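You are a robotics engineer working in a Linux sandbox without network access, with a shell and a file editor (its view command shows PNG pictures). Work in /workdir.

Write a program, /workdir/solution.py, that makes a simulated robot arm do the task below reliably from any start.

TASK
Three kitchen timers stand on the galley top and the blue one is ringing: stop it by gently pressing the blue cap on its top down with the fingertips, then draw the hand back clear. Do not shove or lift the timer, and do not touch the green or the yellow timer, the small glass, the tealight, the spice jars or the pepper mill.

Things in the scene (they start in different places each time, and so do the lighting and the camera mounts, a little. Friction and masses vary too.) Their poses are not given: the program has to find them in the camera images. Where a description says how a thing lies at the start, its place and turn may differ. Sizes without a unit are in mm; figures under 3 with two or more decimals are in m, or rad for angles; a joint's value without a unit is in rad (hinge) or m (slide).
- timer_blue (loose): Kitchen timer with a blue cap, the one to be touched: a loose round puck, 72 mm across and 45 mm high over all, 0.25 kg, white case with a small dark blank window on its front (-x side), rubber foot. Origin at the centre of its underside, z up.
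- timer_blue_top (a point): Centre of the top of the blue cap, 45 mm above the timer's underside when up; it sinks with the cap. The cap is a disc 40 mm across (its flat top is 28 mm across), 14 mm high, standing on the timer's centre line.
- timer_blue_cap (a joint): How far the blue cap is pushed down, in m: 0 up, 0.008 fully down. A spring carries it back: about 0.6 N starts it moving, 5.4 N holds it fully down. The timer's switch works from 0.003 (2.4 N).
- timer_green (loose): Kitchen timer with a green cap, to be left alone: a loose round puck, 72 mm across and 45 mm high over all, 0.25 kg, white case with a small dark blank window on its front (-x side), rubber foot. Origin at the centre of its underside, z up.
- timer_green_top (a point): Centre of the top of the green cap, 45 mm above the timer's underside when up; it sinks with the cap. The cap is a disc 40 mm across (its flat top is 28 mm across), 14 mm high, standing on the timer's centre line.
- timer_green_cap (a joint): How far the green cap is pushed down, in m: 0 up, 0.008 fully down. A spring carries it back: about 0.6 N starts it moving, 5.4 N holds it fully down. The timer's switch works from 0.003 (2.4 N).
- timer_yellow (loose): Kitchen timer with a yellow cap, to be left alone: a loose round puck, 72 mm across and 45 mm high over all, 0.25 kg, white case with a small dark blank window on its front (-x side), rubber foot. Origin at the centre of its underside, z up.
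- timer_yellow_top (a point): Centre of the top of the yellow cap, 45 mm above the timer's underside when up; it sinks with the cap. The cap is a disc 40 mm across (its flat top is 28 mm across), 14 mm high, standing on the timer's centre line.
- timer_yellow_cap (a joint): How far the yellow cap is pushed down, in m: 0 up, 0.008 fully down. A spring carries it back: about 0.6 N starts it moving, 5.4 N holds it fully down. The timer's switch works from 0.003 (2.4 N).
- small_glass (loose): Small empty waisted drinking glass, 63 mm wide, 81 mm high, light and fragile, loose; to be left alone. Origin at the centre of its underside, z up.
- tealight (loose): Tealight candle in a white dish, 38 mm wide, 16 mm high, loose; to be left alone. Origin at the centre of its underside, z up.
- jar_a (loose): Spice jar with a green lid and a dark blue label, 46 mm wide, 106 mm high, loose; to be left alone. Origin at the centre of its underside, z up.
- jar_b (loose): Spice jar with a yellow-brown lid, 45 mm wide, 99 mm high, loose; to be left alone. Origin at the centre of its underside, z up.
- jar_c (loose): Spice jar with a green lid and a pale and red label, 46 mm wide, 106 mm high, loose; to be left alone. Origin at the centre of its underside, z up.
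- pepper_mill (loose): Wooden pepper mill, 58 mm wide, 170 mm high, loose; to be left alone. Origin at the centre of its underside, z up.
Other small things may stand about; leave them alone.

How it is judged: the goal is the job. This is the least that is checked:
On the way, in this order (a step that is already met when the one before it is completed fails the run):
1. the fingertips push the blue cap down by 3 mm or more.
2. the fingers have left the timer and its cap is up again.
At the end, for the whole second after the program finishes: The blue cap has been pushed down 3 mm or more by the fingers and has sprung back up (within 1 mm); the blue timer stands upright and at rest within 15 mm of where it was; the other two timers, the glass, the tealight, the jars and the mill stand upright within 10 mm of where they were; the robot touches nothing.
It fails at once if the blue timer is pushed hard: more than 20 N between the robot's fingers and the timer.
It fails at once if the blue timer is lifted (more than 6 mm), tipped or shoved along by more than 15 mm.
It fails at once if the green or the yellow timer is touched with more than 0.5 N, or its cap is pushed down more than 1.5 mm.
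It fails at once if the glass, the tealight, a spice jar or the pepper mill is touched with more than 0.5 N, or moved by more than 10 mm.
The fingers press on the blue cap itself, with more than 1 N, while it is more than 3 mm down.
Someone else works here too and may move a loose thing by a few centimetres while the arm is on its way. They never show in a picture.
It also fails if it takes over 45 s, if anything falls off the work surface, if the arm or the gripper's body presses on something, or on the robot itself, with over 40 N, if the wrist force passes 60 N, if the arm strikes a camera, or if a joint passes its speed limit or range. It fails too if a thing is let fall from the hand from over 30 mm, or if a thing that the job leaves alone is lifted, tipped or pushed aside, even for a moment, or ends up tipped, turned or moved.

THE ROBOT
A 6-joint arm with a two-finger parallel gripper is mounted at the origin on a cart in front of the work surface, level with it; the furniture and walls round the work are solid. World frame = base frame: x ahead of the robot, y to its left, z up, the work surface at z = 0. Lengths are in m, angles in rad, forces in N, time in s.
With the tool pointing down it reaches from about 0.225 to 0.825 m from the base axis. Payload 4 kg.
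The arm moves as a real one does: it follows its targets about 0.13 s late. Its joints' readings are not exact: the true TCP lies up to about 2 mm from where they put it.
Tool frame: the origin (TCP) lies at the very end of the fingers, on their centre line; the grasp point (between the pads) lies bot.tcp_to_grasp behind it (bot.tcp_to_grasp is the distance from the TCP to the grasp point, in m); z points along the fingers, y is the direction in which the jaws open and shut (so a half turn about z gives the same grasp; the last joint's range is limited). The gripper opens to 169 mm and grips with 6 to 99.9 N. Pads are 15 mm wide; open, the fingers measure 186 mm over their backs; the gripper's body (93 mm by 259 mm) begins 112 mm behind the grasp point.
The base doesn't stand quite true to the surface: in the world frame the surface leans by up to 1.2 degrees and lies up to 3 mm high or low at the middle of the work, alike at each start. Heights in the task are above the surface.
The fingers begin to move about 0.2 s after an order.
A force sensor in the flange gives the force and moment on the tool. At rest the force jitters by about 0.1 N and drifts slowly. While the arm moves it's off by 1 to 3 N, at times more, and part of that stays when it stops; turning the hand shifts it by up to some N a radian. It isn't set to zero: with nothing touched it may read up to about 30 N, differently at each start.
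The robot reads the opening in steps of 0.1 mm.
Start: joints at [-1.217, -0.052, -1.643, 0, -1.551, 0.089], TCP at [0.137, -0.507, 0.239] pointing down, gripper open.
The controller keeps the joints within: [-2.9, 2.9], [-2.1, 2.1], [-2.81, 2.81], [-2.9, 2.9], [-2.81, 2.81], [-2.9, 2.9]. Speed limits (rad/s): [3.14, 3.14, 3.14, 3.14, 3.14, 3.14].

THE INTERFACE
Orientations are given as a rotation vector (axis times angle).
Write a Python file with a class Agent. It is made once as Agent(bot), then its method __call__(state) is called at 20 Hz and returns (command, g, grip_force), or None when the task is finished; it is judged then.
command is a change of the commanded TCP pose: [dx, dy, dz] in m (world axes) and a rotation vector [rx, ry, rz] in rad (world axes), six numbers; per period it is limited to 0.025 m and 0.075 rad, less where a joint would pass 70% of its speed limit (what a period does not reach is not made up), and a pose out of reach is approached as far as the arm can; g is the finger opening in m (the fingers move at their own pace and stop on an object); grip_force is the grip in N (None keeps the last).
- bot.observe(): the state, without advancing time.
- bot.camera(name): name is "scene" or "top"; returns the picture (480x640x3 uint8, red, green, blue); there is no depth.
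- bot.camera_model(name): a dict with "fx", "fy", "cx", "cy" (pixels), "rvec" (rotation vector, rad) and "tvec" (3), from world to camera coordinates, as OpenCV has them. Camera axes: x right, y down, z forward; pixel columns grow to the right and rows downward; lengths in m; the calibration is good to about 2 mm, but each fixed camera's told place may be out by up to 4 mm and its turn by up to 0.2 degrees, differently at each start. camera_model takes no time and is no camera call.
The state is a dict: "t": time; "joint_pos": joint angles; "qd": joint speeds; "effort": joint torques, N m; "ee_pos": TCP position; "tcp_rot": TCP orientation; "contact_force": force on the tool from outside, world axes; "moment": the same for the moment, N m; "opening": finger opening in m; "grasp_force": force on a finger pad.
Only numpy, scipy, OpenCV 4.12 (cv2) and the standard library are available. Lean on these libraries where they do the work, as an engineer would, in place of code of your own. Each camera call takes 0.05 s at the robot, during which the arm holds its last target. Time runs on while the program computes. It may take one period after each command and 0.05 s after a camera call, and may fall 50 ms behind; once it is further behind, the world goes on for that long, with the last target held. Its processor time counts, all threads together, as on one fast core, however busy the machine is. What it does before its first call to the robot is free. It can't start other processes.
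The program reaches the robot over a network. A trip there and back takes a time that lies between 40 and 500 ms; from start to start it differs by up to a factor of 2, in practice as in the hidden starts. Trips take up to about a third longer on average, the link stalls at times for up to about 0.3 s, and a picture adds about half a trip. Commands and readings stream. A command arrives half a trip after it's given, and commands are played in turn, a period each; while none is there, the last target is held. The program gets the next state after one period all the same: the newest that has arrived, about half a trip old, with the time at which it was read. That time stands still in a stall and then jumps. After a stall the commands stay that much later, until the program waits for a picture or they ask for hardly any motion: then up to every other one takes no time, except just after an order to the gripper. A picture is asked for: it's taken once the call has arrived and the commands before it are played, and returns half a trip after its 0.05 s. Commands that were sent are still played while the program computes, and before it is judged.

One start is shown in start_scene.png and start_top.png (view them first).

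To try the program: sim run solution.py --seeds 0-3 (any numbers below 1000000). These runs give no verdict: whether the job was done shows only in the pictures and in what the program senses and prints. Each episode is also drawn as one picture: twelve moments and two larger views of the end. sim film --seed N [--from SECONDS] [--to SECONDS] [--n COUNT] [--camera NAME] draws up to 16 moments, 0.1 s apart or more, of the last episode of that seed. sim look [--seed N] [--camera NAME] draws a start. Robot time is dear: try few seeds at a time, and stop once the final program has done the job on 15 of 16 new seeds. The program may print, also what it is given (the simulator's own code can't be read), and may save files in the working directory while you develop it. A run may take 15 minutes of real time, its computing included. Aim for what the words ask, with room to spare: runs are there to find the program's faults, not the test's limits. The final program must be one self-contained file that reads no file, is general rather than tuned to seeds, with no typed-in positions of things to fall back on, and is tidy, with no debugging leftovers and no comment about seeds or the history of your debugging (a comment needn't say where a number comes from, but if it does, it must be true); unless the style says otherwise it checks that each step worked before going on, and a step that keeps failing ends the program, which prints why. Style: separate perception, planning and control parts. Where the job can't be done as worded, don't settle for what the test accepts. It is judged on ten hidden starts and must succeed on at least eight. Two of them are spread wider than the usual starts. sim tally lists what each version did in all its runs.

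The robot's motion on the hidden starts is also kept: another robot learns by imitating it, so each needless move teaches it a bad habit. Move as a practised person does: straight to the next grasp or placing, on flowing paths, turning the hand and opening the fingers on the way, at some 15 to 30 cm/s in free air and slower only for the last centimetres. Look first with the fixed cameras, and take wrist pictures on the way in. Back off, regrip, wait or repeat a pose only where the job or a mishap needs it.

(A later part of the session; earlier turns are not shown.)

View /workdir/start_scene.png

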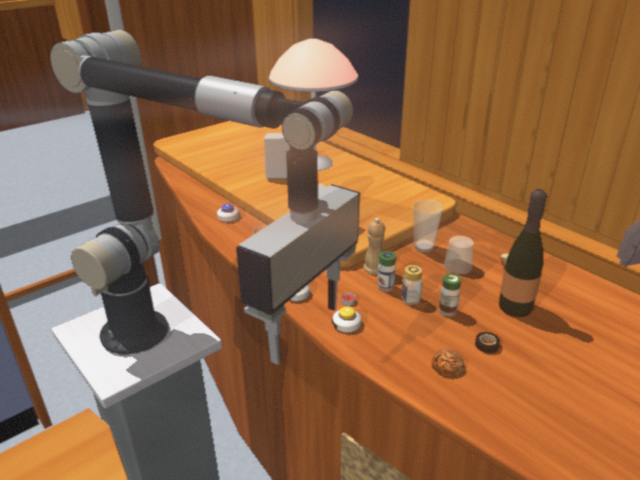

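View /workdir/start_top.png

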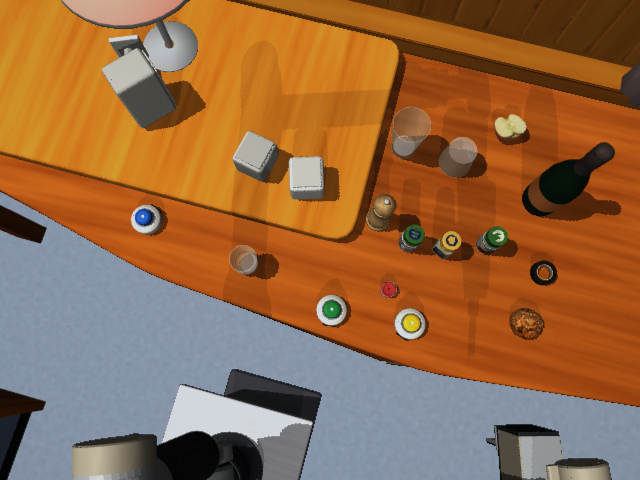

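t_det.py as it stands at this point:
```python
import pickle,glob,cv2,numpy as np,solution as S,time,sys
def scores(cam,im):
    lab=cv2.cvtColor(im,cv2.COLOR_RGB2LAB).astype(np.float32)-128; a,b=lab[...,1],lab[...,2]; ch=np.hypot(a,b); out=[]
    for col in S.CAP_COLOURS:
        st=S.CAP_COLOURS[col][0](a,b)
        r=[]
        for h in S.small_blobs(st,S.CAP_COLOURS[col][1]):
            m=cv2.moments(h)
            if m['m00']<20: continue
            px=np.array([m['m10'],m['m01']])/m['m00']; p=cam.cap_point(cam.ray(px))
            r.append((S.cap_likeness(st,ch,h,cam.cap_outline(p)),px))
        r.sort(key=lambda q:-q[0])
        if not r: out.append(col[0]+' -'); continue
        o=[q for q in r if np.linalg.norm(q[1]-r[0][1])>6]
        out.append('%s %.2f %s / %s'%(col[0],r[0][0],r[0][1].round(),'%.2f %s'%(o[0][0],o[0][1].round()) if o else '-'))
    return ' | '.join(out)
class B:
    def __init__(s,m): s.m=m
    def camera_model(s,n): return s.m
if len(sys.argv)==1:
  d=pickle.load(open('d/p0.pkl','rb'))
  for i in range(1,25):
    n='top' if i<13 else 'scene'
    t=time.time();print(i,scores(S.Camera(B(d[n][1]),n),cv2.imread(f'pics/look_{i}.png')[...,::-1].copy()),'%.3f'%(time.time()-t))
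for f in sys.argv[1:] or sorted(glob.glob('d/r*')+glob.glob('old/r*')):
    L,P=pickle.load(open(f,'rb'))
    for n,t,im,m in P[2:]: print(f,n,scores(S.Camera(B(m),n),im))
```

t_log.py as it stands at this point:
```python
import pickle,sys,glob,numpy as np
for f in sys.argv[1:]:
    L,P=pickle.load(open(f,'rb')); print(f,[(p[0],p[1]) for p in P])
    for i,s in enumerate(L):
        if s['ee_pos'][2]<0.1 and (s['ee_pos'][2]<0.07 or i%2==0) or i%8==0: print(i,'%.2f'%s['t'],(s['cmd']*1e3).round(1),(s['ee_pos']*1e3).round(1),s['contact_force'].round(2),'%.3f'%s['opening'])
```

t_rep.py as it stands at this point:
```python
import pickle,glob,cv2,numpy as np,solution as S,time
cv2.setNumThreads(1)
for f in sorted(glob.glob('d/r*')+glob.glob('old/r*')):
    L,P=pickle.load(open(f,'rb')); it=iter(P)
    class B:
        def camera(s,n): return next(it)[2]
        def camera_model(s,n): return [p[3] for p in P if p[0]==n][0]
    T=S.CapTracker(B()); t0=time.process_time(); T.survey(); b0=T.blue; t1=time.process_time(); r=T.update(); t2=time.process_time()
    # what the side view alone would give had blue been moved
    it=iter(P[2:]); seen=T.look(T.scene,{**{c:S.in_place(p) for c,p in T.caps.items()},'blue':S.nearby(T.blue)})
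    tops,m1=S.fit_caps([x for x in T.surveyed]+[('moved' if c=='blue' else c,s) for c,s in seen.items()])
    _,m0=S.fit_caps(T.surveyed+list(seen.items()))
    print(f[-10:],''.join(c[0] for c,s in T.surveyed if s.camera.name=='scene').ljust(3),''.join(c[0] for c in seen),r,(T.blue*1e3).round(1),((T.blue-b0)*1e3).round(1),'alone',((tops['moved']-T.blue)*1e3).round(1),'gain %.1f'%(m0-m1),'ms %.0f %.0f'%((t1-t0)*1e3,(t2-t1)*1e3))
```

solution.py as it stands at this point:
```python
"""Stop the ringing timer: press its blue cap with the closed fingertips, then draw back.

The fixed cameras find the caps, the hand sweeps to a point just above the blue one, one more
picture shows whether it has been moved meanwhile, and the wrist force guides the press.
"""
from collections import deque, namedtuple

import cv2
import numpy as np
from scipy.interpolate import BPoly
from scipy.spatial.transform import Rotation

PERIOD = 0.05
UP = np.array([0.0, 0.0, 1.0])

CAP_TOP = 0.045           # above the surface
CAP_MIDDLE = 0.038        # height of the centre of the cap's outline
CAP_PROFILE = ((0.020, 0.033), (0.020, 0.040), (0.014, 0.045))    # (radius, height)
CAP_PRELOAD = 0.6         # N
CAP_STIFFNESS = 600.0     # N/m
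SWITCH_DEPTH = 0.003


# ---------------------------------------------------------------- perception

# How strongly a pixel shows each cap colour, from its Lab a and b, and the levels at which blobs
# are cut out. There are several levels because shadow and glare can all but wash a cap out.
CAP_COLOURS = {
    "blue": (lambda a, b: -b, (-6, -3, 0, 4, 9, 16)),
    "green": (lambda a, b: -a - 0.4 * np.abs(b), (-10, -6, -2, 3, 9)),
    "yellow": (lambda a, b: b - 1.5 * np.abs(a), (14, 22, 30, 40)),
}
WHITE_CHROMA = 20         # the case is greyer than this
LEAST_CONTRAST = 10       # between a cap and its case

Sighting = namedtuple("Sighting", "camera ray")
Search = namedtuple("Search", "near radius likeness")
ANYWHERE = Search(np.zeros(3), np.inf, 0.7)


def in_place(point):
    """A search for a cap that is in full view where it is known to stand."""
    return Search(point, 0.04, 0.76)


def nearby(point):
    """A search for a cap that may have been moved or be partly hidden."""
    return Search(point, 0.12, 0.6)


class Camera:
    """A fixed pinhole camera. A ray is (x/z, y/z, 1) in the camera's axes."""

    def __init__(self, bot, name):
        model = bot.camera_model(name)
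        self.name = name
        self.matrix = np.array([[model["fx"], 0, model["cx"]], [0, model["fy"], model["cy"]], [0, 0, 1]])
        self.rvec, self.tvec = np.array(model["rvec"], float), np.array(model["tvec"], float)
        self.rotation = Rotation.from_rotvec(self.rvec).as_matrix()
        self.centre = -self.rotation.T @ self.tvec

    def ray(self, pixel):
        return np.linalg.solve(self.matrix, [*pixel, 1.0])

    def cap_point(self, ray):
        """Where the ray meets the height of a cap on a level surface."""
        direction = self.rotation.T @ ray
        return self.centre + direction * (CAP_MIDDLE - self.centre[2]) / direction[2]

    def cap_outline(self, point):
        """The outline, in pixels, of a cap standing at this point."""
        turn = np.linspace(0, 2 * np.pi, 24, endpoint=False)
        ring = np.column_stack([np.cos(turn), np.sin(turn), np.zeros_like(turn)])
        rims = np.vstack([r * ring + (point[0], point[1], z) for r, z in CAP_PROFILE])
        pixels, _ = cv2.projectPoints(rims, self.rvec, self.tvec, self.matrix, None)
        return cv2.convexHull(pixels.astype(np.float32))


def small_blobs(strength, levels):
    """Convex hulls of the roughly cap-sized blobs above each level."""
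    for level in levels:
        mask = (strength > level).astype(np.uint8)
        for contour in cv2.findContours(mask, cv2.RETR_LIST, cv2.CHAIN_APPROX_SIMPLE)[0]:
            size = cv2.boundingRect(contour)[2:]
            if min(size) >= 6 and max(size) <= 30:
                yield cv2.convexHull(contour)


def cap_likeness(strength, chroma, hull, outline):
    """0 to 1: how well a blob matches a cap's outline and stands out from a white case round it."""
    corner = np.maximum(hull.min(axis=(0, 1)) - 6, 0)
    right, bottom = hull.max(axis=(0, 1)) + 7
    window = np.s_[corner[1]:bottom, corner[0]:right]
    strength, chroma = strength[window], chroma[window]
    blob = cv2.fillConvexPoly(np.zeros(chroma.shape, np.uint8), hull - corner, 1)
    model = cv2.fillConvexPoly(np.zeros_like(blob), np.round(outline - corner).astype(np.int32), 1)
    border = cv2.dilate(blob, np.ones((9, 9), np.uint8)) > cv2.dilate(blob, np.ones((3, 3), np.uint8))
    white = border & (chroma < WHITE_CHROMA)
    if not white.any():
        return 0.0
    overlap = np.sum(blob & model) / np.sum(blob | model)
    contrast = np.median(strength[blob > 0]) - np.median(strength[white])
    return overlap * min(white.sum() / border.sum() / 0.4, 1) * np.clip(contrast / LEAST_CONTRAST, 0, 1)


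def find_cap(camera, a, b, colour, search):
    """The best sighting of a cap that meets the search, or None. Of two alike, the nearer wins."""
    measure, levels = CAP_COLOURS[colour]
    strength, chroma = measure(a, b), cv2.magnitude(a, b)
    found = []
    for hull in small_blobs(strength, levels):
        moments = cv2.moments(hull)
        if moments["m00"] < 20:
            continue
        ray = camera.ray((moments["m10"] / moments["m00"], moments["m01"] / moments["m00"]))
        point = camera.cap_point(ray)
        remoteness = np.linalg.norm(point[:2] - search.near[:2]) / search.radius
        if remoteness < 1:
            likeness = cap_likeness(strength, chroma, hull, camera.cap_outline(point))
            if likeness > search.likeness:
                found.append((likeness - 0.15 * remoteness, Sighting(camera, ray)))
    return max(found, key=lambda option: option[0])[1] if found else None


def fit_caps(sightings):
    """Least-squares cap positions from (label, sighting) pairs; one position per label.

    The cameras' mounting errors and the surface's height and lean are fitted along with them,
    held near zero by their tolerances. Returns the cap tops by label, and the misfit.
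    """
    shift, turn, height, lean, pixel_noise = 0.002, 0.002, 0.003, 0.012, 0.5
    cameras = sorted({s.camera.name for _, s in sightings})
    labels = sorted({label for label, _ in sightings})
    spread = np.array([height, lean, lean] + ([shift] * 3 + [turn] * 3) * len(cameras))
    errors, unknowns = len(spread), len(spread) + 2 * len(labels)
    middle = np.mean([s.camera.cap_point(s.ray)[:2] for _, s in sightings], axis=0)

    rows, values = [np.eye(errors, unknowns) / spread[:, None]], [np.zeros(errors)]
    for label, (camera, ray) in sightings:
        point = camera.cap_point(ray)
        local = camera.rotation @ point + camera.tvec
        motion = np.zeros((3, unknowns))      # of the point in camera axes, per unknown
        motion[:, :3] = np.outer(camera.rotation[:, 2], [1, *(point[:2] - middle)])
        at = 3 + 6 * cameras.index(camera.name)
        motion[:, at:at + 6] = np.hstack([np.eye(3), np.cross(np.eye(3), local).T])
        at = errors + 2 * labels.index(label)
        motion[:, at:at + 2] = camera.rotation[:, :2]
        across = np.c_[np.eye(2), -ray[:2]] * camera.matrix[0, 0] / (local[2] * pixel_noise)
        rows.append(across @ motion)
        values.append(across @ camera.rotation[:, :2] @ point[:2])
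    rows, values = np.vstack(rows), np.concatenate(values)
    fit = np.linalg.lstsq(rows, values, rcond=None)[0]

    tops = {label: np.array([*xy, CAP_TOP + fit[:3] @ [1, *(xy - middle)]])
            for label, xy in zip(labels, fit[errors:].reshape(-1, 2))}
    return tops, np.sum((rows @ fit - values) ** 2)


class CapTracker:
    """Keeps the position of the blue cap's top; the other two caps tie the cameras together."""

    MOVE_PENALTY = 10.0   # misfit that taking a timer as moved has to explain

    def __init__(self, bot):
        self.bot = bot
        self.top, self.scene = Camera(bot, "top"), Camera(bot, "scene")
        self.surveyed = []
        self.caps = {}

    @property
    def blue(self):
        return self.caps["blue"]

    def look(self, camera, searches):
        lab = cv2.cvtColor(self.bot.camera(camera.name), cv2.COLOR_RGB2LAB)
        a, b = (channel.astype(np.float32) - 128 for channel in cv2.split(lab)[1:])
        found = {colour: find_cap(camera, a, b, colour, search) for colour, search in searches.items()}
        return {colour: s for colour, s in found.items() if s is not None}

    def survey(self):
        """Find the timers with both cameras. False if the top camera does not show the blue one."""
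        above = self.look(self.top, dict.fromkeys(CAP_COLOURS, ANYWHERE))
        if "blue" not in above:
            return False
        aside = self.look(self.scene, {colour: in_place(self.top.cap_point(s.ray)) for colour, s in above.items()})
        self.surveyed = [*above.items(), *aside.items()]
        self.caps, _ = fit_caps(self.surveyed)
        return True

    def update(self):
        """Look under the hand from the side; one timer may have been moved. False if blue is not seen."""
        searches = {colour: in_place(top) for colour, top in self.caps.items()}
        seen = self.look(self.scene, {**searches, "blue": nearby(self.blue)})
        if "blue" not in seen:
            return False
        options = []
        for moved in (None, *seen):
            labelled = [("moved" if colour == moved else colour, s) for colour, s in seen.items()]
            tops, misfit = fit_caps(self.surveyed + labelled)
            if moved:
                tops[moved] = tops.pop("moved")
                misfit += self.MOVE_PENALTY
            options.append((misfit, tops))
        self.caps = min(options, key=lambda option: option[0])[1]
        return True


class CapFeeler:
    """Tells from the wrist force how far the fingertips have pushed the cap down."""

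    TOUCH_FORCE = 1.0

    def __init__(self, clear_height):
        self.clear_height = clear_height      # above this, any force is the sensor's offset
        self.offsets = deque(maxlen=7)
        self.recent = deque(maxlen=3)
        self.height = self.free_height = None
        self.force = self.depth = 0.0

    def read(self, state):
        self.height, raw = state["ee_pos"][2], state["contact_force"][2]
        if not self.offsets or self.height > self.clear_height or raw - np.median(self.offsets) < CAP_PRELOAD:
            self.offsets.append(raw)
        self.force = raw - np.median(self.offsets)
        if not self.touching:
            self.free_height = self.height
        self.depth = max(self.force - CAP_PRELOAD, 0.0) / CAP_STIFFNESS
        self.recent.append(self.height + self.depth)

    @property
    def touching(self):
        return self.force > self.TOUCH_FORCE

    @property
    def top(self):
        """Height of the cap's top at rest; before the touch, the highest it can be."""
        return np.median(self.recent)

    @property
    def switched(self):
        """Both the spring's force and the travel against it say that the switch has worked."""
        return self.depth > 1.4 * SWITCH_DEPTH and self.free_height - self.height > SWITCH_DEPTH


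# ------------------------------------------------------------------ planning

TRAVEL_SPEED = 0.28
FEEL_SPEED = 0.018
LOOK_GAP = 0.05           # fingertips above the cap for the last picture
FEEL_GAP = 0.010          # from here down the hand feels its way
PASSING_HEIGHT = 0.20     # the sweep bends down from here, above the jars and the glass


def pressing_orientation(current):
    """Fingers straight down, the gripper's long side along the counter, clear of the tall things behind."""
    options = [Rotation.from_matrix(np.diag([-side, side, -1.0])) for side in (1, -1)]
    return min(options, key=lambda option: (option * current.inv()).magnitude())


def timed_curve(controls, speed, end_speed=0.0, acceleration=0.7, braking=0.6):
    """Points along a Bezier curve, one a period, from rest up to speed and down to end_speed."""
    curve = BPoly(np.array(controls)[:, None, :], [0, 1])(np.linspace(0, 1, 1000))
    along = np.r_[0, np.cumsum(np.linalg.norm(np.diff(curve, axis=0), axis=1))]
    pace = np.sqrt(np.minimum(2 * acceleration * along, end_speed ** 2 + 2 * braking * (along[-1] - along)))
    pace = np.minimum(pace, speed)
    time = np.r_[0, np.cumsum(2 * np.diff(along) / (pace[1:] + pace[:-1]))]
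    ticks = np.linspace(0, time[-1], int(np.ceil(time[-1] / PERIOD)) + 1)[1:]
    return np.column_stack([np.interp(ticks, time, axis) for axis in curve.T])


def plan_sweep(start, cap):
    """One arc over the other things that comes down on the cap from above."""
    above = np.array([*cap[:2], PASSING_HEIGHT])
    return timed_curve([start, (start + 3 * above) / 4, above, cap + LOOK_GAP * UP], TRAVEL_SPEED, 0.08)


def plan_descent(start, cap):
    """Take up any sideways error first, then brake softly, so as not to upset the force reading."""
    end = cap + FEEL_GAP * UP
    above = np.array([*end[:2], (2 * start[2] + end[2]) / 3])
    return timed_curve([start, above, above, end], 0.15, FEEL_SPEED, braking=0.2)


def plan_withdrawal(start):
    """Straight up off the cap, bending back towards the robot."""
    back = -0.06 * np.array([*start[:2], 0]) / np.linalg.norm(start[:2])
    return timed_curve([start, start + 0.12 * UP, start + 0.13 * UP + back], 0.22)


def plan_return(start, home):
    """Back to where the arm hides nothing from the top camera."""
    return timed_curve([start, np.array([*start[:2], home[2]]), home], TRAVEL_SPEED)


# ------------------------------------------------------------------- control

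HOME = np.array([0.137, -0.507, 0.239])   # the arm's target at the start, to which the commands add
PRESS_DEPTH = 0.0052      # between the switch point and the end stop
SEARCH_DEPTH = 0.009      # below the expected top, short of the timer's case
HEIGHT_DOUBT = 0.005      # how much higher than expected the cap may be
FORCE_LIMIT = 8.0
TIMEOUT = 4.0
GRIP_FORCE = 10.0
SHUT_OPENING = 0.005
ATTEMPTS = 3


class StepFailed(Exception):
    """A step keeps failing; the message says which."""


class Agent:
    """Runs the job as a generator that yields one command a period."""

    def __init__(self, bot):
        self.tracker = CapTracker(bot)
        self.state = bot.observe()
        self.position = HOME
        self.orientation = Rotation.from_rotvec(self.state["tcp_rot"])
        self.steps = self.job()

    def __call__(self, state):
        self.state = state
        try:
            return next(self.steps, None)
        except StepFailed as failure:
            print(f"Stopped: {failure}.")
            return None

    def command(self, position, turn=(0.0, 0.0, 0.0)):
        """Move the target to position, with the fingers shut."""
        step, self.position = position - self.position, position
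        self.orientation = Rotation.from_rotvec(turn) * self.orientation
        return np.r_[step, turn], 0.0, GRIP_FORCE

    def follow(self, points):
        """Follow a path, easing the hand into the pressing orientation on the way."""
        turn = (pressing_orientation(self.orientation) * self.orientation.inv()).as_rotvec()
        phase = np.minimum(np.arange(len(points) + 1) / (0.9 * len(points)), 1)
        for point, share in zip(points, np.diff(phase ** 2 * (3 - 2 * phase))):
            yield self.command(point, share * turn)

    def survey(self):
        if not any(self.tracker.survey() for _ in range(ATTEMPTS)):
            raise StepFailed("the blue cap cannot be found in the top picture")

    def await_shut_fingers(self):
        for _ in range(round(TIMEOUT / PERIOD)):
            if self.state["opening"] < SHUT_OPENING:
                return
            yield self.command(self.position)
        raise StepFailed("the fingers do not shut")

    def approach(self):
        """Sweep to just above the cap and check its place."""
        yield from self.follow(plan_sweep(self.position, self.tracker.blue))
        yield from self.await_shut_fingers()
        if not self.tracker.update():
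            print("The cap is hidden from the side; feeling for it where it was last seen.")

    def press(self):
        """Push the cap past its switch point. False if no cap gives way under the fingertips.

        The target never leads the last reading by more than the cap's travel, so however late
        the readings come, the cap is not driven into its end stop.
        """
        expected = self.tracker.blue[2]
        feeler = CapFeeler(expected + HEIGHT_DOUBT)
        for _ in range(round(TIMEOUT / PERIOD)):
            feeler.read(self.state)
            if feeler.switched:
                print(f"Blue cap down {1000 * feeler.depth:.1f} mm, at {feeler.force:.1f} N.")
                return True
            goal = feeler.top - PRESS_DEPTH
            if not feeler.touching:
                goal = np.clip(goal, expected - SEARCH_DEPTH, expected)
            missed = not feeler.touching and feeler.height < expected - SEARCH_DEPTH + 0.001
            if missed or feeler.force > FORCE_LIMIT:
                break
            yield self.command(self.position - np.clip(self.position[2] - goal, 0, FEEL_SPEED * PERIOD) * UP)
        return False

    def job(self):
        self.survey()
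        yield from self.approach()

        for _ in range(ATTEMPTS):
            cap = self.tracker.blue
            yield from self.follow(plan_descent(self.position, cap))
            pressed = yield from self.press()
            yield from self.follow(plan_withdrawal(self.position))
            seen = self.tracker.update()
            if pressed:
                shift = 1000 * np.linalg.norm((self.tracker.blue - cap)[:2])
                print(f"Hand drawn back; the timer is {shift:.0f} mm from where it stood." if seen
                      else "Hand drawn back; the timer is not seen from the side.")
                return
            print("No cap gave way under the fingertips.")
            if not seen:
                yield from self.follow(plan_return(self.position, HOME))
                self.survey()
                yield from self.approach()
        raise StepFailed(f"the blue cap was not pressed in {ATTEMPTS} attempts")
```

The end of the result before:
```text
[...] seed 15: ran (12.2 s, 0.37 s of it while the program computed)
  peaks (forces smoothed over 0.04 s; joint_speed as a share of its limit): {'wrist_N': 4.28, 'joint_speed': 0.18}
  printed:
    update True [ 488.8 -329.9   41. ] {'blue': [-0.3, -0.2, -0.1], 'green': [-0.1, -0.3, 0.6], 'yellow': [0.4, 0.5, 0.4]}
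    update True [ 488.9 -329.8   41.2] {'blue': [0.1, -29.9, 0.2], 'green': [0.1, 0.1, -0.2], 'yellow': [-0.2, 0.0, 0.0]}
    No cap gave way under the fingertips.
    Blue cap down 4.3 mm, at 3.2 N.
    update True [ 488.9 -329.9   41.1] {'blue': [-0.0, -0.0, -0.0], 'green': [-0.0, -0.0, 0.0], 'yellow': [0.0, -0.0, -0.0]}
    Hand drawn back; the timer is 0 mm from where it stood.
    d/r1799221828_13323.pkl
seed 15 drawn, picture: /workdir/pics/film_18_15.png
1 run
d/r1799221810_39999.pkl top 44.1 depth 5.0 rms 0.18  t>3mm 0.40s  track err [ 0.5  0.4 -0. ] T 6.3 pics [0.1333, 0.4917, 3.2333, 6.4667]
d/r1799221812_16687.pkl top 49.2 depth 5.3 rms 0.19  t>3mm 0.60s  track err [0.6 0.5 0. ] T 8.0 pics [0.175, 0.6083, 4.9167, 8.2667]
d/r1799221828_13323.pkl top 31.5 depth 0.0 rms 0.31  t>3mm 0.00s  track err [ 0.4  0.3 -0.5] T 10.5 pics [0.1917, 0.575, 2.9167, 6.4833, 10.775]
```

```bash
cd /workdir; python3 t_det.py d/r*16687*; python3 t_log.py d/r*16687* | awk '$1>=64 && $1<=135' | awk 'NR<14 || NR%3==0'; python3 -c "
import pickle,glob,cv2,numpy as np
L,P=pickle.load(open(glob.glob('d/r*_16687.pkl')[0],'rb'))
im=[P[k][2][175:245,190:260,::-1] for k in (1,2,3)]
cv2.imwrite('m0.png',cv2.resize(np.hstack(im),None,fx=8,fy=8,interpolation=cv2.INTER_NEAREST))"
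```

View /workdir/m0.png

View /workdir/pics/film_17_13.png

```text
d/r1799221812_16687.pkl scene b 0.91 [231. 203.] / 0.46 [394. 265.] | g 0.91 [297. 267.] / 0.73 [441. 288.] | y 0.91 [377. 301.] / 0.49 [311. 172.]
d/r1799221812_16687.pkl scene b 0.92 [230. 204.] / 0.46 [395. 265.] | g 0.90 [297. 267.] / 0.74 [441. 288.] | y 0.91 [377. 301.] / 0.52 [312. 144.]
64 3.87 [469.9 266.2 184.1] [433.9 187.  196.3] [-1.15 11.25  3.22] 0.001
72 4.27 [511.3 362.4 149.8] [476.9 287.4 178.9] [-0.47 10.41  3.85] 0.001
80 4.67 [523.5 391.4  98.1] [515.6 378.2 134.5] [ 0.56 12.65  4.56] 0.001
82 5.08 [519.3 386.4  95.6] [524.4 393.5  99.8] [ 0.06 11.14  4.55] 0.001
84 5.17 [511.8 377.3  90.8] [524.4 393.4  99.3] [ 0.32 11.67  4.86] 0.001
86 5.28 [505.4 369.6  84.8] [522.9 391.6  96.6] [ 0.82 13.08  4.4 ] 0.001
88 5.38 [502.3 365.9  76.4] [518.7 386.3  93.2] [ 1.04 12.03  4.47] 0.001
90 5.47 [501.7 365.2  68.7] [512.3 378.4  89. ] [-0.26 12.46  4.25] 0.001
92 5.58 [501.6 365.1  62.9] [505.9 370.8  83.3] [ 0.53 11.48  4.89] 0.001
94 5.67 [501.6 365.1  59.1] [502.5 366.6  75.8] [-0.37 10.78  4.03] 0.001
96 5.77 [501.6 365.1  57.1] [501.8 365.5  69.6] [ 0.12 11.17  3.48] 0.001
97 5.83 [501.6 365.1  56.2] [502.  365.5  66.9] [ 0.08 11.71  4.53] 0.001
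98 5.88 [501.6 365.1  55.3] [502.2 365.7  64.6] [-0.17 11.59  4.69] 0.001
100 5.97 [501.6 365.1  53.5] [502.7 366.1  60.9] [-0.06 11.71  4.67] 0.001
103 6.12 [501.6 365.1  50.8] [502.7 366.   56.7] [-0.3  11.72  4.36] 0.001
106 6.28 [501.6 365.1  48.1] [502.4 365.7  53.5] [ 0.09 11.77  4.98] 0.001
109 6.42 [501.6 365.1  46.4] [502.2 365.6  50.6] [ 0.18 11.27  4.59] 0.001
112 6.58 [501.6 365.1  44.5] [502.2 365.6  48.3] [-0.11 11.32  6.07] 0.001
115 6.72 [501.6 365.1  44.4] [502.2 365.6  46.5] [-0.55 11.17  7.11] 0.001
118 6.78 [501.6 365.1  43.9] [502.2 365.6  45.6] [-0.58 11.58  7.43] 0.001
121 7.03 [501.6 365.1  47.3] [502.2 365.6  44.3] [-0.5  11.61  8.46] 0.001
124 7.17 [501.2 364.8  65.6] [502.2 365.6  43.9] [-0.56 12.    8.59] 0.001
127 7.33 [498.6 362.9  96.9] [501.6 365.1  45.3] [ 1.59 12.75  5.57] 0.001
130 7.47 [492.1 358.1 128.8] [499.2 362.8  62.3] [-0.3  10.98  3.12] 0.001
```

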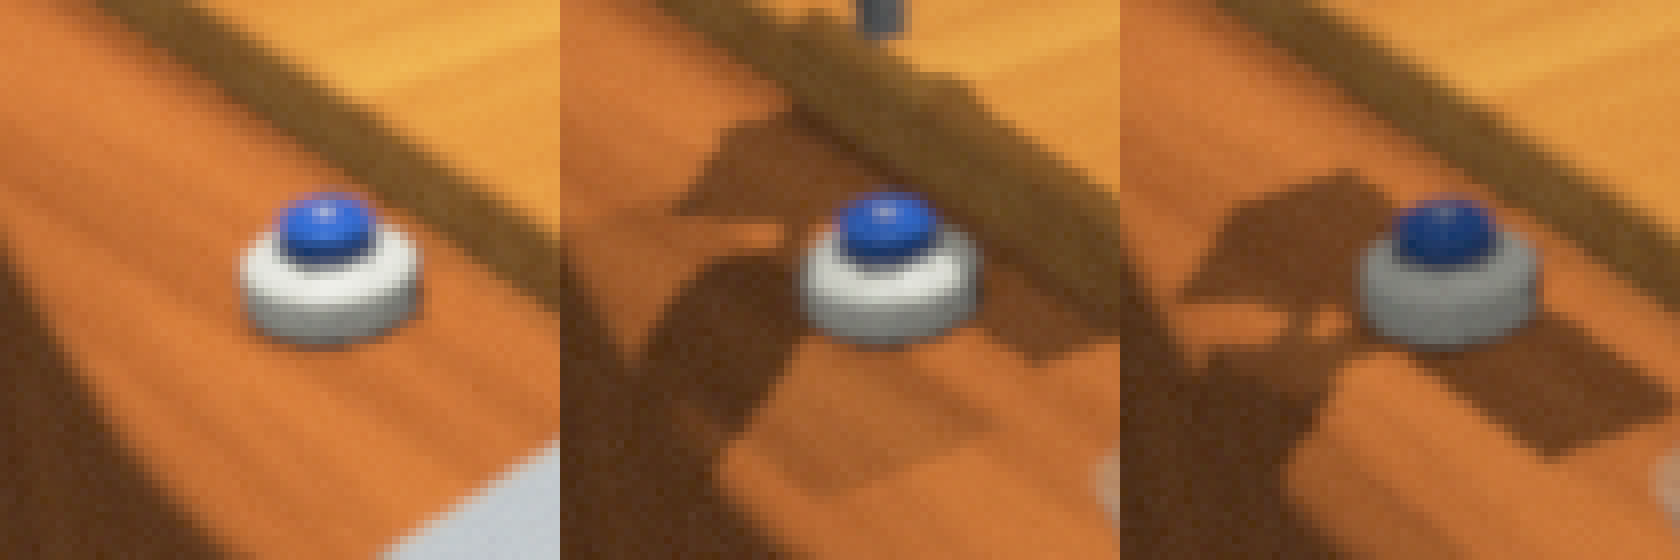

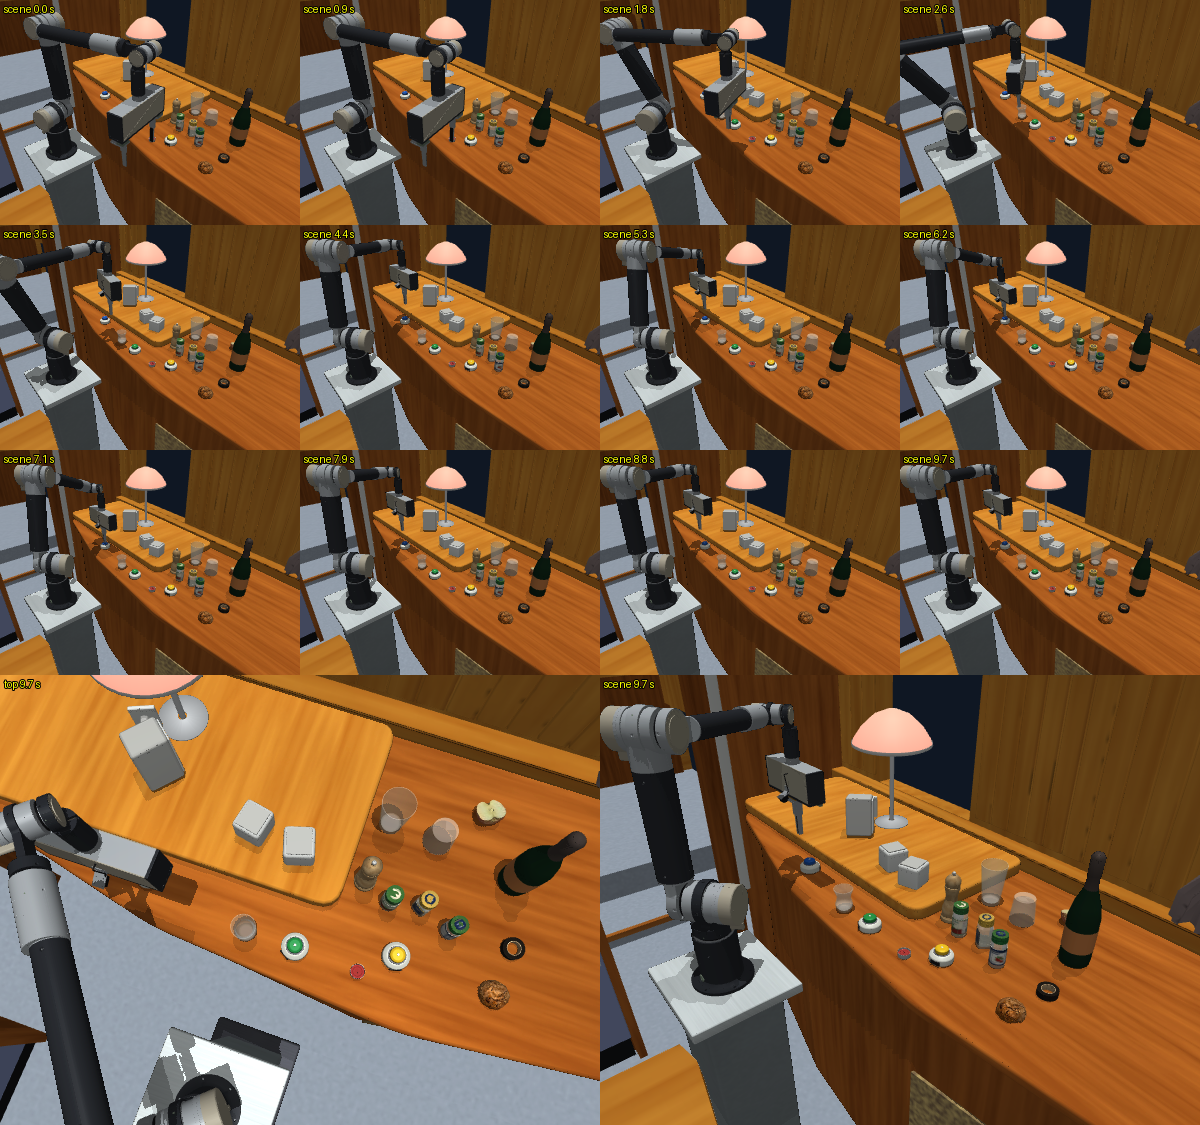

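```bash
cd /workdir; python3 - <<'E'
s=open('solution.py').read()
def rep(a,b):
    global s
    assert s.count(a)==1,a
    s=s.replace(a,b)
rep('''                yield cv2.convexHull(contour)
''','''                hull = cv2.convexHull(contour)
                if cv2.contourArea(contour) > max(0.75 * cv2.contourArea(hull), 20):
                    yield hull
''')
rep("the roughly cap-sized blobs","the solid, roughly cap-sized blobs")
rep('''        if moments["m00"] < 20:
            continue
''','')
rep('''    def __init__(self, bot):
        self.bot = bot
''','''    def __init__(self, bot):
        cv2.cvtColor(np.zeros((1, 1, 3), np.uint8), cv2.COLOR_RGB2LAB)    # builds OpenCV's Lab tables
        self.bot = bot
''')
i=s.index("            seen = self.tracker.update()\n"); j=s.index("            if not seen:\n")
s=s[:i]+'''            seen = self.tracker.update()
            offset = np.linalg.norm((self.tracker.blue - cap)[:2])
            if pressed and offset < AIM_TOLERANCE:
                print(f"Hand drawn back; the cap is {1000 * offset:.0f} mm from where it was pressed." if seen
                      else "Hand drawn back; the cap is not seen from the side.")
                return
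            print("The press was off the cap's centre." if pressed else "No cap gave way under the fingertips.")
'''+s[j:]
rep("FORCE_LIMIT = 8.0\n","AIM_TOLERANCE = 0.015     # further off the cap's centre, a press is not trusted\nFORCE_LIMIT = 8.0\n")
open('solution.py','w').write(s)
E
mv d/r* old/; python3 t_rep.py; python3 t_det.py | head -12; cat solution.py
```

```text
6_8758.pkl gy  bgy True [421.7 -76.5  44.4] [ 0.2 -0.5 -0.4] alone [-0.9 -2.1  0.4] gain 0.8 ms 89 44
7_2457.pkl by  bgy True [ 405.3 -364.9   39.7] [-0.1 -0.1 -0.9] alone [-1.9 -1.7  0.6] gain 1.2 ms 130 54
_32701.pkl by  bgy True [442.  181.3  48.1] [ 0.3  0.  -0.8] alone [-1.3 -3.8  0.4] gain 1.2 ms 87 46
_13471.pkl bg  bgy True [476.2 201.7  47.1] [-0.4 -0.2  0.3] alone [-1.8 -0.5  0.3] gain 0.8 ms 87 44
_29305.pkl gy  bgy True [ 409.  -105.1   44.7] [-0.3 -0.3 -0.2] alone [-1.6 -2.1  0.3] gain 1.1 ms 101 52
_73756.pkl by  bgy True [465.4 262.   46.4] [-0.2 -0.2  0. ] alone [-0.3  0.8 -0. ] gain 0.2 ms 88 46
_31487.pkl g   bgy True [496.2 133.3  47.8] [-0.1 -0.5  2.8] alone [-1.6 -3.5  0.9] gain 0.6 ms 78 45
4_1602.pkl bg  bgy True [ 457.1 -377.6   43. ] [-0.2 -0.4 -0.5] alone [-1.3 -1.3  0.5] gain 0.6 ms 80 33
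_17365.pkl by  bgy True [447.6 217.6  46. ] [ 0.   0.  -0.5] alone [-0.9 -2.   0.3] gain 0.3 ms 71 43
_21330.pkl by  bgy True [442.  274.8  49.3] [-0.1  0.  -0. ] alone [ 0.4  1.6 -0.2] gain 0.2 ms 85 41
_31874.pkl by  bgy True [477.8 287.8  49.2] [-0.1  0.1  0. ] alone [ 0.5  2.  -0.2] gain 0.3 ms 90 49
_48307.pkl bg  bgy True [ 498.6 -410.4   41.3] [ 0.  -0.3 -0.2] alone [-0.4 -0.6  0.2] gain 0.1 ms 84 48
_26712.pkl by  bgy True [495.  261.1  45.9] [-0.1  0.1 -0.5] alone [-1.2 -0.4  0.2] gain 0.3 ms 85 51
_39999.pkl gy  bgy True [424.2 -89.1  45.3] [-0.1 -0.2 -0.2] alone [-0.6 -1.   0.2] gain 0.2 ms 88 49
_16687.pkl by  bgy True [499.2 362.   48.7] [ 0.1 -0.1  0.3] alone [ 2.1  2.5 -0.5] gain 0.5 ms 112 55
_13323.pkl bg  bgy True [ 488.8 -329.9   41. ] [-0.3 -0.2 -0.1] alone [-2.2 -1.9  0.5] gain 1.3 ms 89 52
1 b 0.97 [212. 271.] / 0.07 [444. 286.] | g 0.97 [311. 280.] / 0.62 [473. 256.] | y 0.93 [459. 327.] / 0.64 [429. 228.] 0.141
2 b 0.98 [313. 294.] / 0.11 [494. 234.] | g 0.96 [452. 274.] / 0.63 [493. 234.] | y 0.97 [191. 247.] / 0.60 [405. 223.] 0.057
3 b 0.95 [434. 335.] / 0.09 [157. 475.] | g 0.94 [312. 287.] / 0.59 [491. 240.] | y 0.88 [206. 265.] / 0.51 [430. 285.] 0.090
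4 b 0.95 [323. 307.] / 0.12 [431. 229.] | g 0.96 [209. 245.] / 0.63 [504. 248.] | y 0.91 [446. 333.] / 0.55 [464. 228.] 0.060
5 b 0.94 [173. 263.] / 0.62 [ 11. 466.] | g 0.96 [330. 291.] / 0.82 [457. 245.] | y 0.93 [468. 300.] / 0.62 [423. 246.] 0.064
6 b 0.95 [206. 255.] / 0.29 [456. 247.] | g 0.95 [418. 306.] / 0.67 [399. 223.] | y 0.88 [323. 298.] / 0.57 [469. 236.] 0.053
7 b 0.95 [234. 238.] / 0.12 [413. 221.] | g 0.94 [425. 308.] / 0.72 [461. 201.] | y 0.91 [315. 279.] / 0.69 [184.  77.] 0.049
8 b 0.98 [188. 268.] / 0.57 [388. 137.] | g 0.97 [304. 295.] / 0.64 [491. 235.] | y 0.94 [430. 275.] / 0.64 [421. 219.] 0.049
9 b 0.96 [445. 309.] / 0.73 [599. 474.] | g 0.96 [195. 278.] / 0.64 [409. 205.] | y 0.92 [316. 273.] / 0.47 [438. 236.] 0.061
10 b 0.93 [180. 235.] / 0.58 [636. 113.] | g 0.95 [315. 270.] / 0.64 [500. 240.] | y 0.88 [452. 313.] / 0.54 [421. 232.] 0.052
11 b 0.94 [167. 268.] / 0.11 [411. 234.] | g 0.94 [321. 297.] / 0.65 [453. 224.] | y 0.89 [457. 286.] / 0.53 [417. 220.] 0.053
12 b 0.96 [461. 312.] / 0.17 [447. 276.] | g 0.97 [199. 262.] / 0.60 [502. 251.] | y 0.93 [304. 293.] / 0.48 [461. 265.] 0.048
"""Stop the ringing timer: press its blue cap with the closed fingertips, then draw back.

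The fixed cameras find the caps, the hand sweeps to a point just above the blue one, one more
picture shows whether it has been moved meanwhile, and the wrist force guides the press.
"""
from collections import deque, namedtuple

import cv2
import numpy as np
from scipy.interpolate import BPoly
from scipy.spatial.transform import Rotation

PERIOD = 0.05
UP = np.array([0.0, 0.0, 1.0])

CAP_TOP = 0.045           # above the surface
CAP_MIDDLE = 0.038        # height of the centre of the cap's outline
CAP_PROFILE = ((0.020, 0.033), (0.020, 0.040), (0.014, 0.045))    # (radius, height)
CAP_PRELOAD = 0.6         # N
CAP_STIFFNESS = 600.0     # N/m
SWITCH_DEPTH = 0.003


# ---------------------------------------------------------------- perception

# How strongly a pixel shows each cap colour, from its Lab a and b, and the levels at which blobs
# are cut out. There are several levels because shadow and glare can all but wash a cap out.
CAP_COLOURS = {
    "blue": (lambda a, b: -b, (-6, -3, 0, 4, 9, 16)),
    "green": (lambda a, b: -a - 0.4 * np.abs(b), (-10, -6, -2, 3, 9)),
    "yellow": (lambda a, b: b - 1.5 * np.abs(a), (14, 22, 30, 40)),
}
WHITE_CHROMA = 20         # the case is greyer than this
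LEAST_CONTRAST = 10       # between a cap and its case

Sighting = namedtuple("Sighting", "camera ray")
Search = namedtuple("Search", "near radius likeness")
ANYWHERE = Search(np.zeros(3), np.inf, 0.7)


def in_place(point):
    """A search for a cap that is in full view where it is known to stand."""
    return Search(point, 0.04, 0.76)


def nearby(point):
    """A search for a cap that may have been moved or be partly hidden."""
    return Search(point, 0.12, 0.6)


class Camera:
    """A fixed pinhole camera. A ray is (x/z, y/z, 1) in the camera's axes."""

    def __init__(self, bot, name):
        model = bot.camera_model(name)
        self.name = name
        self.matrix = np.array([[model["fx"], 0, model["cx"]], [0, model["fy"], model["cy"]], [0, 0, 1]])
        self.rvec, self.tvec = np.array(model["rvec"], float), np.array(model["tvec"], float)
        self.rotation = Rotation.from_rotvec(self.rvec).as_matrix()
        self.centre = -self.rotation.T @ self.tvec

    def ray(self, pixel):
        return np.linalg.solve(self.matrix, [*pixel, 1.0])

    def cap_point(self, ray):
        """Where the ray meets the height of a cap on a level surface."""
        direction = self.rotation.T @ ray
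        return self.centre + direction * (CAP_MIDDLE - self.centre[2]) / direction[2]

    def cap_outline(self, point):
        """The outline, in pixels, of a cap standing at this point."""
        turn = np.linspace(0, 2 * np.pi, 24, endpoint=False)
        ring = np.column_stack([np.cos(turn), np.sin(turn), np.zeros_like(turn)])
        rims = np.vstack([r * ring + (point[0], point[1], z) for r, z in CAP_PROFILE])
        pixels, _ = cv2.projectPoints(rims, self.rvec, self.tvec, self.matrix, None)
        return cv2.convexHull(pixels.astype(np.float32))


def small_blobs(strength, levels):
    """Convex hulls of the solid, roughly cap-sized blobs above each level."""
    for level in levels:
        mask = (strength > level).astype(np.uint8)
        for contour in cv2.findContours(mask, cv2.RETR_LIST, cv2.CHAIN_APPROX_SIMPLE)[0]:
            size = cv2.boundingRect(contour)[2:]
            if min(size) >= 6 and max(size) <= 30:
                hull = cv2.convexHull(contour)
                if cv2.contourArea(contour) > max(0.75 * cv2.contourArea(hull), 20):
                    yield hull


def cap_likeness(strength, chroma, hull, outline):
    """0 to 1: how well a blob matches a cap's outline and stands out from a white case round it."""
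    corner = np.maximum(hull.min(axis=(0, 1)) - 6, 0)
    right, bottom = hull.max(axis=(0, 1)) + 7
    window = np.s_[corner[1]:bottom, corner[0]:right]
    strength, chroma = strength[window], chroma[window]
    blob = cv2.fillConvexPoly(np.zeros(chroma.shape, np.uint8), hull - corner, 1)
    model = cv2.fillConvexPoly(np.zeros_like(blob), np.round(outline - corner).astype(np.int32), 1)
    border = cv2.dilate(blob, np.ones((9, 9), np.uint8)) > cv2.dilate(blob, np.ones((3, 3), np.uint8))
    white = border & (chroma < WHITE_CHROMA)
    if not white.any():
        return 0.0
    overlap = np.sum(blob & model) / np.sum(blob | model)
    contrast = np.median(strength[blob > 0]) - np.median(strength[white])
    return overlap * min(white.sum() / border.sum() / 0.4, 1) * np.clip(contrast / LEAST_CONTRAST, 0, 1)


def find_cap(camera, a, b, colour, search):
    """The best sighting of a cap that meets the search, or None. Of two alike, the nearer wins."""
    measure, levels = CAP_COLOURS[colour]
    strength, chroma = measure(a, b), cv2.magnitude(a, b)
    found = []
    for hull in small_blobs(strength, levels):
        moments = cv2.moments(hull)
        ray = camera.ray((moments["m10"] / moments["m00"], moments["m01"] / moments["m00"]))
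        point = camera.cap_point(ray)
        remoteness = np.linalg.norm(point[:2] - search.near[:2]) / search.radius
        if remoteness < 1:
            likeness = cap_likeness(strength, chroma, hull, camera.cap_outline(point))
            if likeness > search.likeness:
                found.append((likeness - 0.15 * remoteness, Sighting(camera, ray)))
    return max(found, key=lambda option: option[0])[1] if found else None


def fit_caps(sightings):
    """Least-squares cap positions from (label, sighting) pairs; one position per label.

    The cameras' mounting errors and the surface's height and lean are fitted along with them,
    held near zero by their tolerances. Returns the cap tops by label, and the misfit.
    """
    shift, turn, height, lean, pixel_noise = 0.002, 0.002, 0.003, 0.012, 0.5
    cameras = sorted({s.camera.name for _, s in sightings})
    labels = sorted({label for label, _ in sightings})
    spread = np.array([height, lean, lean] + ([shift] * 3 + [turn] * 3) * len(cameras))
    errors, unknowns = len(spread), len(spread) + 2 * len(labels)
    middle = np.mean([s.camera.cap_point(s.ray)[:2] for _, s in sightings], axis=0)

    rows, values = [np.eye(errors, unknowns) / spread[:, None]], [np.zeros(errors)]
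    for label, (camera, ray) in sightings:
        point = camera.cap_point(ray)
        local = camera.rotation @ point + camera.tvec
        motion = np.zeros((3, unknowns))      # of the point in camera axes, per unknown
        motion[:, :3] = np.outer(camera.rotation[:, 2], [1, *(point[:2] - middle)])
        at = 3 + 6 * cameras.index(camera.name)
        motion[:, at:at + 6] = np.hstack([np.eye(3), np.cross(np.eye(3), local).T])
        at = errors + 2 * labels.index(label)
        motion[:, at:at + 2] = camera.rotation[:, :2]
        across = np.c_[np.eye(2), -ray[:2]] * camera.matrix[0, 0] / (local[2] * pixel_noise)
        rows.append(across @ motion)
        values.append(across @ camera.rotation[:, :2] @ point[:2])
    rows, values = np.vstack(rows), np.concatenate(values)
    fit = np.linalg.lstsq(rows, values, rcond=None)[0]

    tops = {label: np.array([*xy, CAP_TOP + fit[:3] @ [1, *(xy - middle)]])
            for label, xy in zip(labels, fit[errors:].reshape(-1, 2))}
    return tops, np.sum((rows @ fit - values) ** 2)


class CapTracker:
    """Keeps the position of the blue cap's top; the other two caps tie the cameras together."""

    MOVE_PENALTY = 10.0   # misfit that taking a timer as moved has to explain

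    def __init__(self, bot):
        cv2.cvtColor(np.zeros((1, 1, 3), np.uint8), cv2.COLOR_RGB2LAB)    # builds OpenCV's Lab tables
        self.bot = bot
        self.top, self.scene = Camera(bot, "top"), Camera(bot, "scene")
        self.surveyed = []
        self.caps = {}

    @property
    def blue(self):
        return self.caps["blue"]

    def look(self, camera, searches):
        lab = cv2.cvtColor(self.bot.camera(camera.name), cv2.COLOR_RGB2LAB)
        a, b = (channel.astype(np.float32) - 128 for channel in cv2.split(lab)[1:])
        found = {colour: find_cap(camera, a, b, colour, search) for colour, search in searches.items()}
        return {colour: s for colour, s in found.items() if s is not None}

    def survey(self):
        """Find the timers with both cameras. False if the top camera does not show the blue one."""
        above = self.look(self.top, dict.fromkeys(CAP_COLOURS, ANYWHERE))
        if "blue" not in above:
            return False
        aside = self.look(self.scene, {colour: in_place(self.top.cap_point(s.ray)) for colour, s in above.items()})
        self.surveyed = [*above.items(), *aside.items()]
        self.caps, _ = fit_caps(self.surveyed)
        return True

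    def update(self):
        """Look under the hand from the side; one timer may have been moved. False if blue is not seen."""
        searches = {colour: in_place(top) for colour, top in self.caps.items()}
        seen = self.look(self.scene, {**searches, "blue": nearby(self.blue)})
        if "blue" not in seen:
            return False
        options = []
        for moved in (None, *seen):
            labelled = [("moved" if colour == moved else colour, s) for colour, s in seen.items()]
            tops, misfit = fit_caps(self.surveyed + labelled)
            if moved:
                tops[moved] = tops.pop("moved")
                misfit += self.MOVE_PENALTY
            options.append((misfit, tops))
        self.caps = min(options, key=lambda option: option[0])[1]
        return True


class CapFeeler:
    """Tells from the wrist force how far the fingertips have pushed the cap down."""

    TOUCH_FORCE = 1.0

    def __init__(self, clear_height):
        self.clear_height = clear_height      # above this, any force is the sensor's offset
        self.offsets = deque(maxlen=7)
        self.recent = deque(maxlen=3)
        self.height = self.free_height = None
        self.force = self.depth = 0.0

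    def read(self, state):
        self.height, raw = state["ee_pos"][2], state["contact_force"][2]
        if not self.offsets or self.height > self.clear_height or raw - np.median(self.offsets) < CAP_PRELOAD:
            self.offsets.append(raw)
        self.force = raw - np.median(self.offsets)
        if not self.touching:
            self.free_height = self.height
        self.depth = max(self.force - CAP_PRELOAD, 0.0) / CAP_STIFFNESS
        self.recent.append(self.height + self.depth)

    @property
    def touching(self):
        return self.force > self.TOUCH_FORCE

    @property
    def top(self):
        """Height of the cap's top at rest; before the touch, the highest it can be."""
        return np.median(self.recent)

    @property
    def switched(self):
        """Both the spring's force and the travel against it say that the switch has worked."""
        return self.depth > 1.4 * SWITCH_DEPTH and self.free_height - self.height > SWITCH_DEPTH


# ------------------------------------------------------------------ planning

TRAVEL_SPEED = 0.28
FEEL_SPEED = 0.018
LOOK_GAP = 0.05           # fingertips above the cap for the last picture
FEEL_GAP = 0.010          # from here down the hand feels its way
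PASSING_HEIGHT = 0.20     # the sweep bends down from here, above the jars and the glass


def pressing_orientation(current):
    """Fingers straight down, the gripper's long side along the counter, clear of the tall things behind."""
    options = [Rotation.from_matrix(np.diag([-side, side, -1.0])) for side in (1, -1)]
    return min(options, key=lambda option: (option * current.inv()).magnitude())


def timed_curve(controls, speed, end_speed=0.0, acceleration=0.7, braking=0.6):
    """Points along a Bezier curve, one a period, from rest up to speed and down to end_speed."""
    curve = BPoly(np.array(controls)[:, None, :], [0, 1])(np.linspace(0, 1, 1000))
    along = np.r_[0, np.cumsum(np.linalg.norm(np.diff(curve, axis=0), axis=1))]
    pace = np.sqrt(np.minimum(2 * acceleration * along, end_speed ** 2 + 2 * braking * (along[-1] - along)))
    pace = np.minimum(pace, speed)
    time = np.r_[0, np.cumsum(2 * np.diff(along) / (pace[1:] + pace[:-1]))]
    ticks = np.linspace(0, time[-1], int(np.ceil(time[-1] / PERIOD)) + 1)[1:]
    return np.column_stack([np.interp(ticks, time, axis) for axis in curve.T])


def plan_sweep(start, cap):
    """One arc over the other things that comes down on the cap from above."""
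    above = np.array([*cap[:2], PASSING_HEIGHT])
    return timed_curve([start, (start + 3 * above) / 4, above, cap + LOOK_GAP * UP], TRAVEL_SPEED, 0.08)


def plan_descent(start, cap):
    """Take up any sideways error first, then brake softly, so as not to upset the force reading."""
    end = cap + FEEL_GAP * UP
    above = np.array([*end[:2], (2 * start[2] + end[2]) / 3])
    return timed_curve([start, above, above, end], 0.15, FEEL_SPEED, braking=0.2)


def plan_withdrawal(start):
    """Straight up off the cap, bending back towards the robot."""
    back = -0.06 * np.array([*start[:2], 0]) / np.linalg.norm(start[:2])
    return timed_curve([start, start + 0.12 * UP, start + 0.13 * UP + back], 0.22)


def plan_return(start, home):
    """Back to where the arm hides nothing from the top camera."""
    return timed_curve([start, np.array([*start[:2], home[2]]), home], TRAVEL_SPEED)


# ------------------------------------------------------------------- control

HOME = np.array([0.137, -0.507, 0.239])   # the arm's target at the start, to which the commands add
PRESS_DEPTH = 0.0052      # between the switch point and the end stop
SEARCH_DEPTH = 0.009      # below the expected top, short of the timer's case
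HEIGHT_DOUBT = 0.005      # how much higher than expected the cap may be
AIM_TOLERANCE = 0.015     # further off the cap's centre, a press is not trusted
FORCE_LIMIT = 8.0
TIMEOUT = 4.0
GRIP_FORCE = 10.0
SHUT_OPENING = 0.005
ATTEMPTS = 3


class StepFailed(Exception):
    """A step keeps failing; the message says which."""


class Agent:
    """Runs the job as a generator that yields one command a period."""

    def __init__(self, bot):
        self.tracker = CapTracker(bot)
        self.state = bot.observe()
        self.position = HOME
        self.orientation = Rotation.from_rotvec(self.state["tcp_rot"])
        self.steps = self.job()

    def __call__(self, state):
        self.state = state
        try:
            return next(self.steps, None)
        except StepFailed as failure:
            print(f"Stopped: {failure}.")
            return None

    def command(self, position, turn=(0.0, 0.0, 0.0)):
        """Move the target to position, with the fingers shut."""
        step, self.position = position - self.position, position
        self.orientation = Rotation.from_rotvec(turn) * self.orientation
        return np.r_[step, turn], 0.0, GRIP_FORCE

    def follow(self, points):
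        """Follow a path, easing the hand into the pressing orientation on the way."""
        turn = (pressing_orientation(self.orientation) * self.orientation.inv()).as_rotvec()
        phase = np.minimum(np.arange(len(points) + 1) / (0.9 * len(points)), 1)
        for point, share in zip(points, np.diff(phase ** 2 * (3 - 2 * phase))):
            yield self.command(point, share * turn)

    def survey(self):
        if not any(self.tracker.survey() for _ in range(ATTEMPTS)):
            raise StepFailed("the blue cap cannot be found in the top picture")

    def await_shut_fingers(self):
        for _ in range(round(TIMEOUT / PERIOD)):
            if self.state["opening"] < SHUT_OPENING:
                return
            yield self.command(self.position)
        raise StepFailed("the fingers do not shut")

    def approach(self):
        """Sweep to just above the cap and check its place."""
        yield from self.follow(plan_sweep(self.position, self.tracker.blue))
        yield from self.await_shut_fingers()
        if not self.tracker.update():
            print("The cap is hidden from the side; feeling for it where it was last seen.")

    def press(self):
        """Push the cap past its switch point. False if no cap gives way under the fingertips.

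        The target never leads the last reading by more than the cap's travel, so however late
        the readings come, the cap is not driven into its end stop.
        """
        expected = self.tracker.blue[2]
        feeler = CapFeeler(expected + HEIGHT_DOUBT)
        for _ in range(round(TIMEOUT / PERIOD)):
            feeler.read(self.state)
            if feeler.switched:
                print(f"Blue cap down {1000 * feeler.depth:.1f} mm, at {feeler.force:.1f} N.")
                return True
            goal = feeler.top - PRESS_DEPTH
            if not feeler.touching:
                goal = np.clip(goal, expected - SEARCH_DEPTH, expected)
            missed = not feeler.touching and feeler.height < expected - SEARCH_DEPTH + 0.001
            if missed or feeler.force > FORCE_LIMIT:
                break
            yield self.command(self.position - np.clip(self.position[2] - goal, 0, FEEL_SPEED * PERIOD) * UP)
        return False

    def job(self):
        self.survey()
        yield from self.approach()

        for _ in range(ATTEMPTS):
            cap = self.tracker.blue
            yield from self.follow(plan_descent(self.position, cap))
            pressed = yield from self.press()
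            yield from self.follow(plan_withdrawal(self.position))
            seen = self.tracker.update()
            offset = np.linalg.norm((self.tracker.blue - cap)[:2])
            if pressed and offset < AIM_TOLERANCE:
                print(f"Hand drawn back; the cap is {1000 * offset:.0f} mm from where it was pressed." if seen
                      else "Hand drawn back; the cap is not seen from the side.")
                return
            print("The press was off the cap's centre." if pressed else "No cap gave way under the fingertips.")
            if not seen:
                yield from self.follow(plan_return(self.position, HOME))
                self.survey()
                yield from self.approach()
        raise StepFailed(f"the blue cap was not pressed in {ATTEMPTS} attempts")
```

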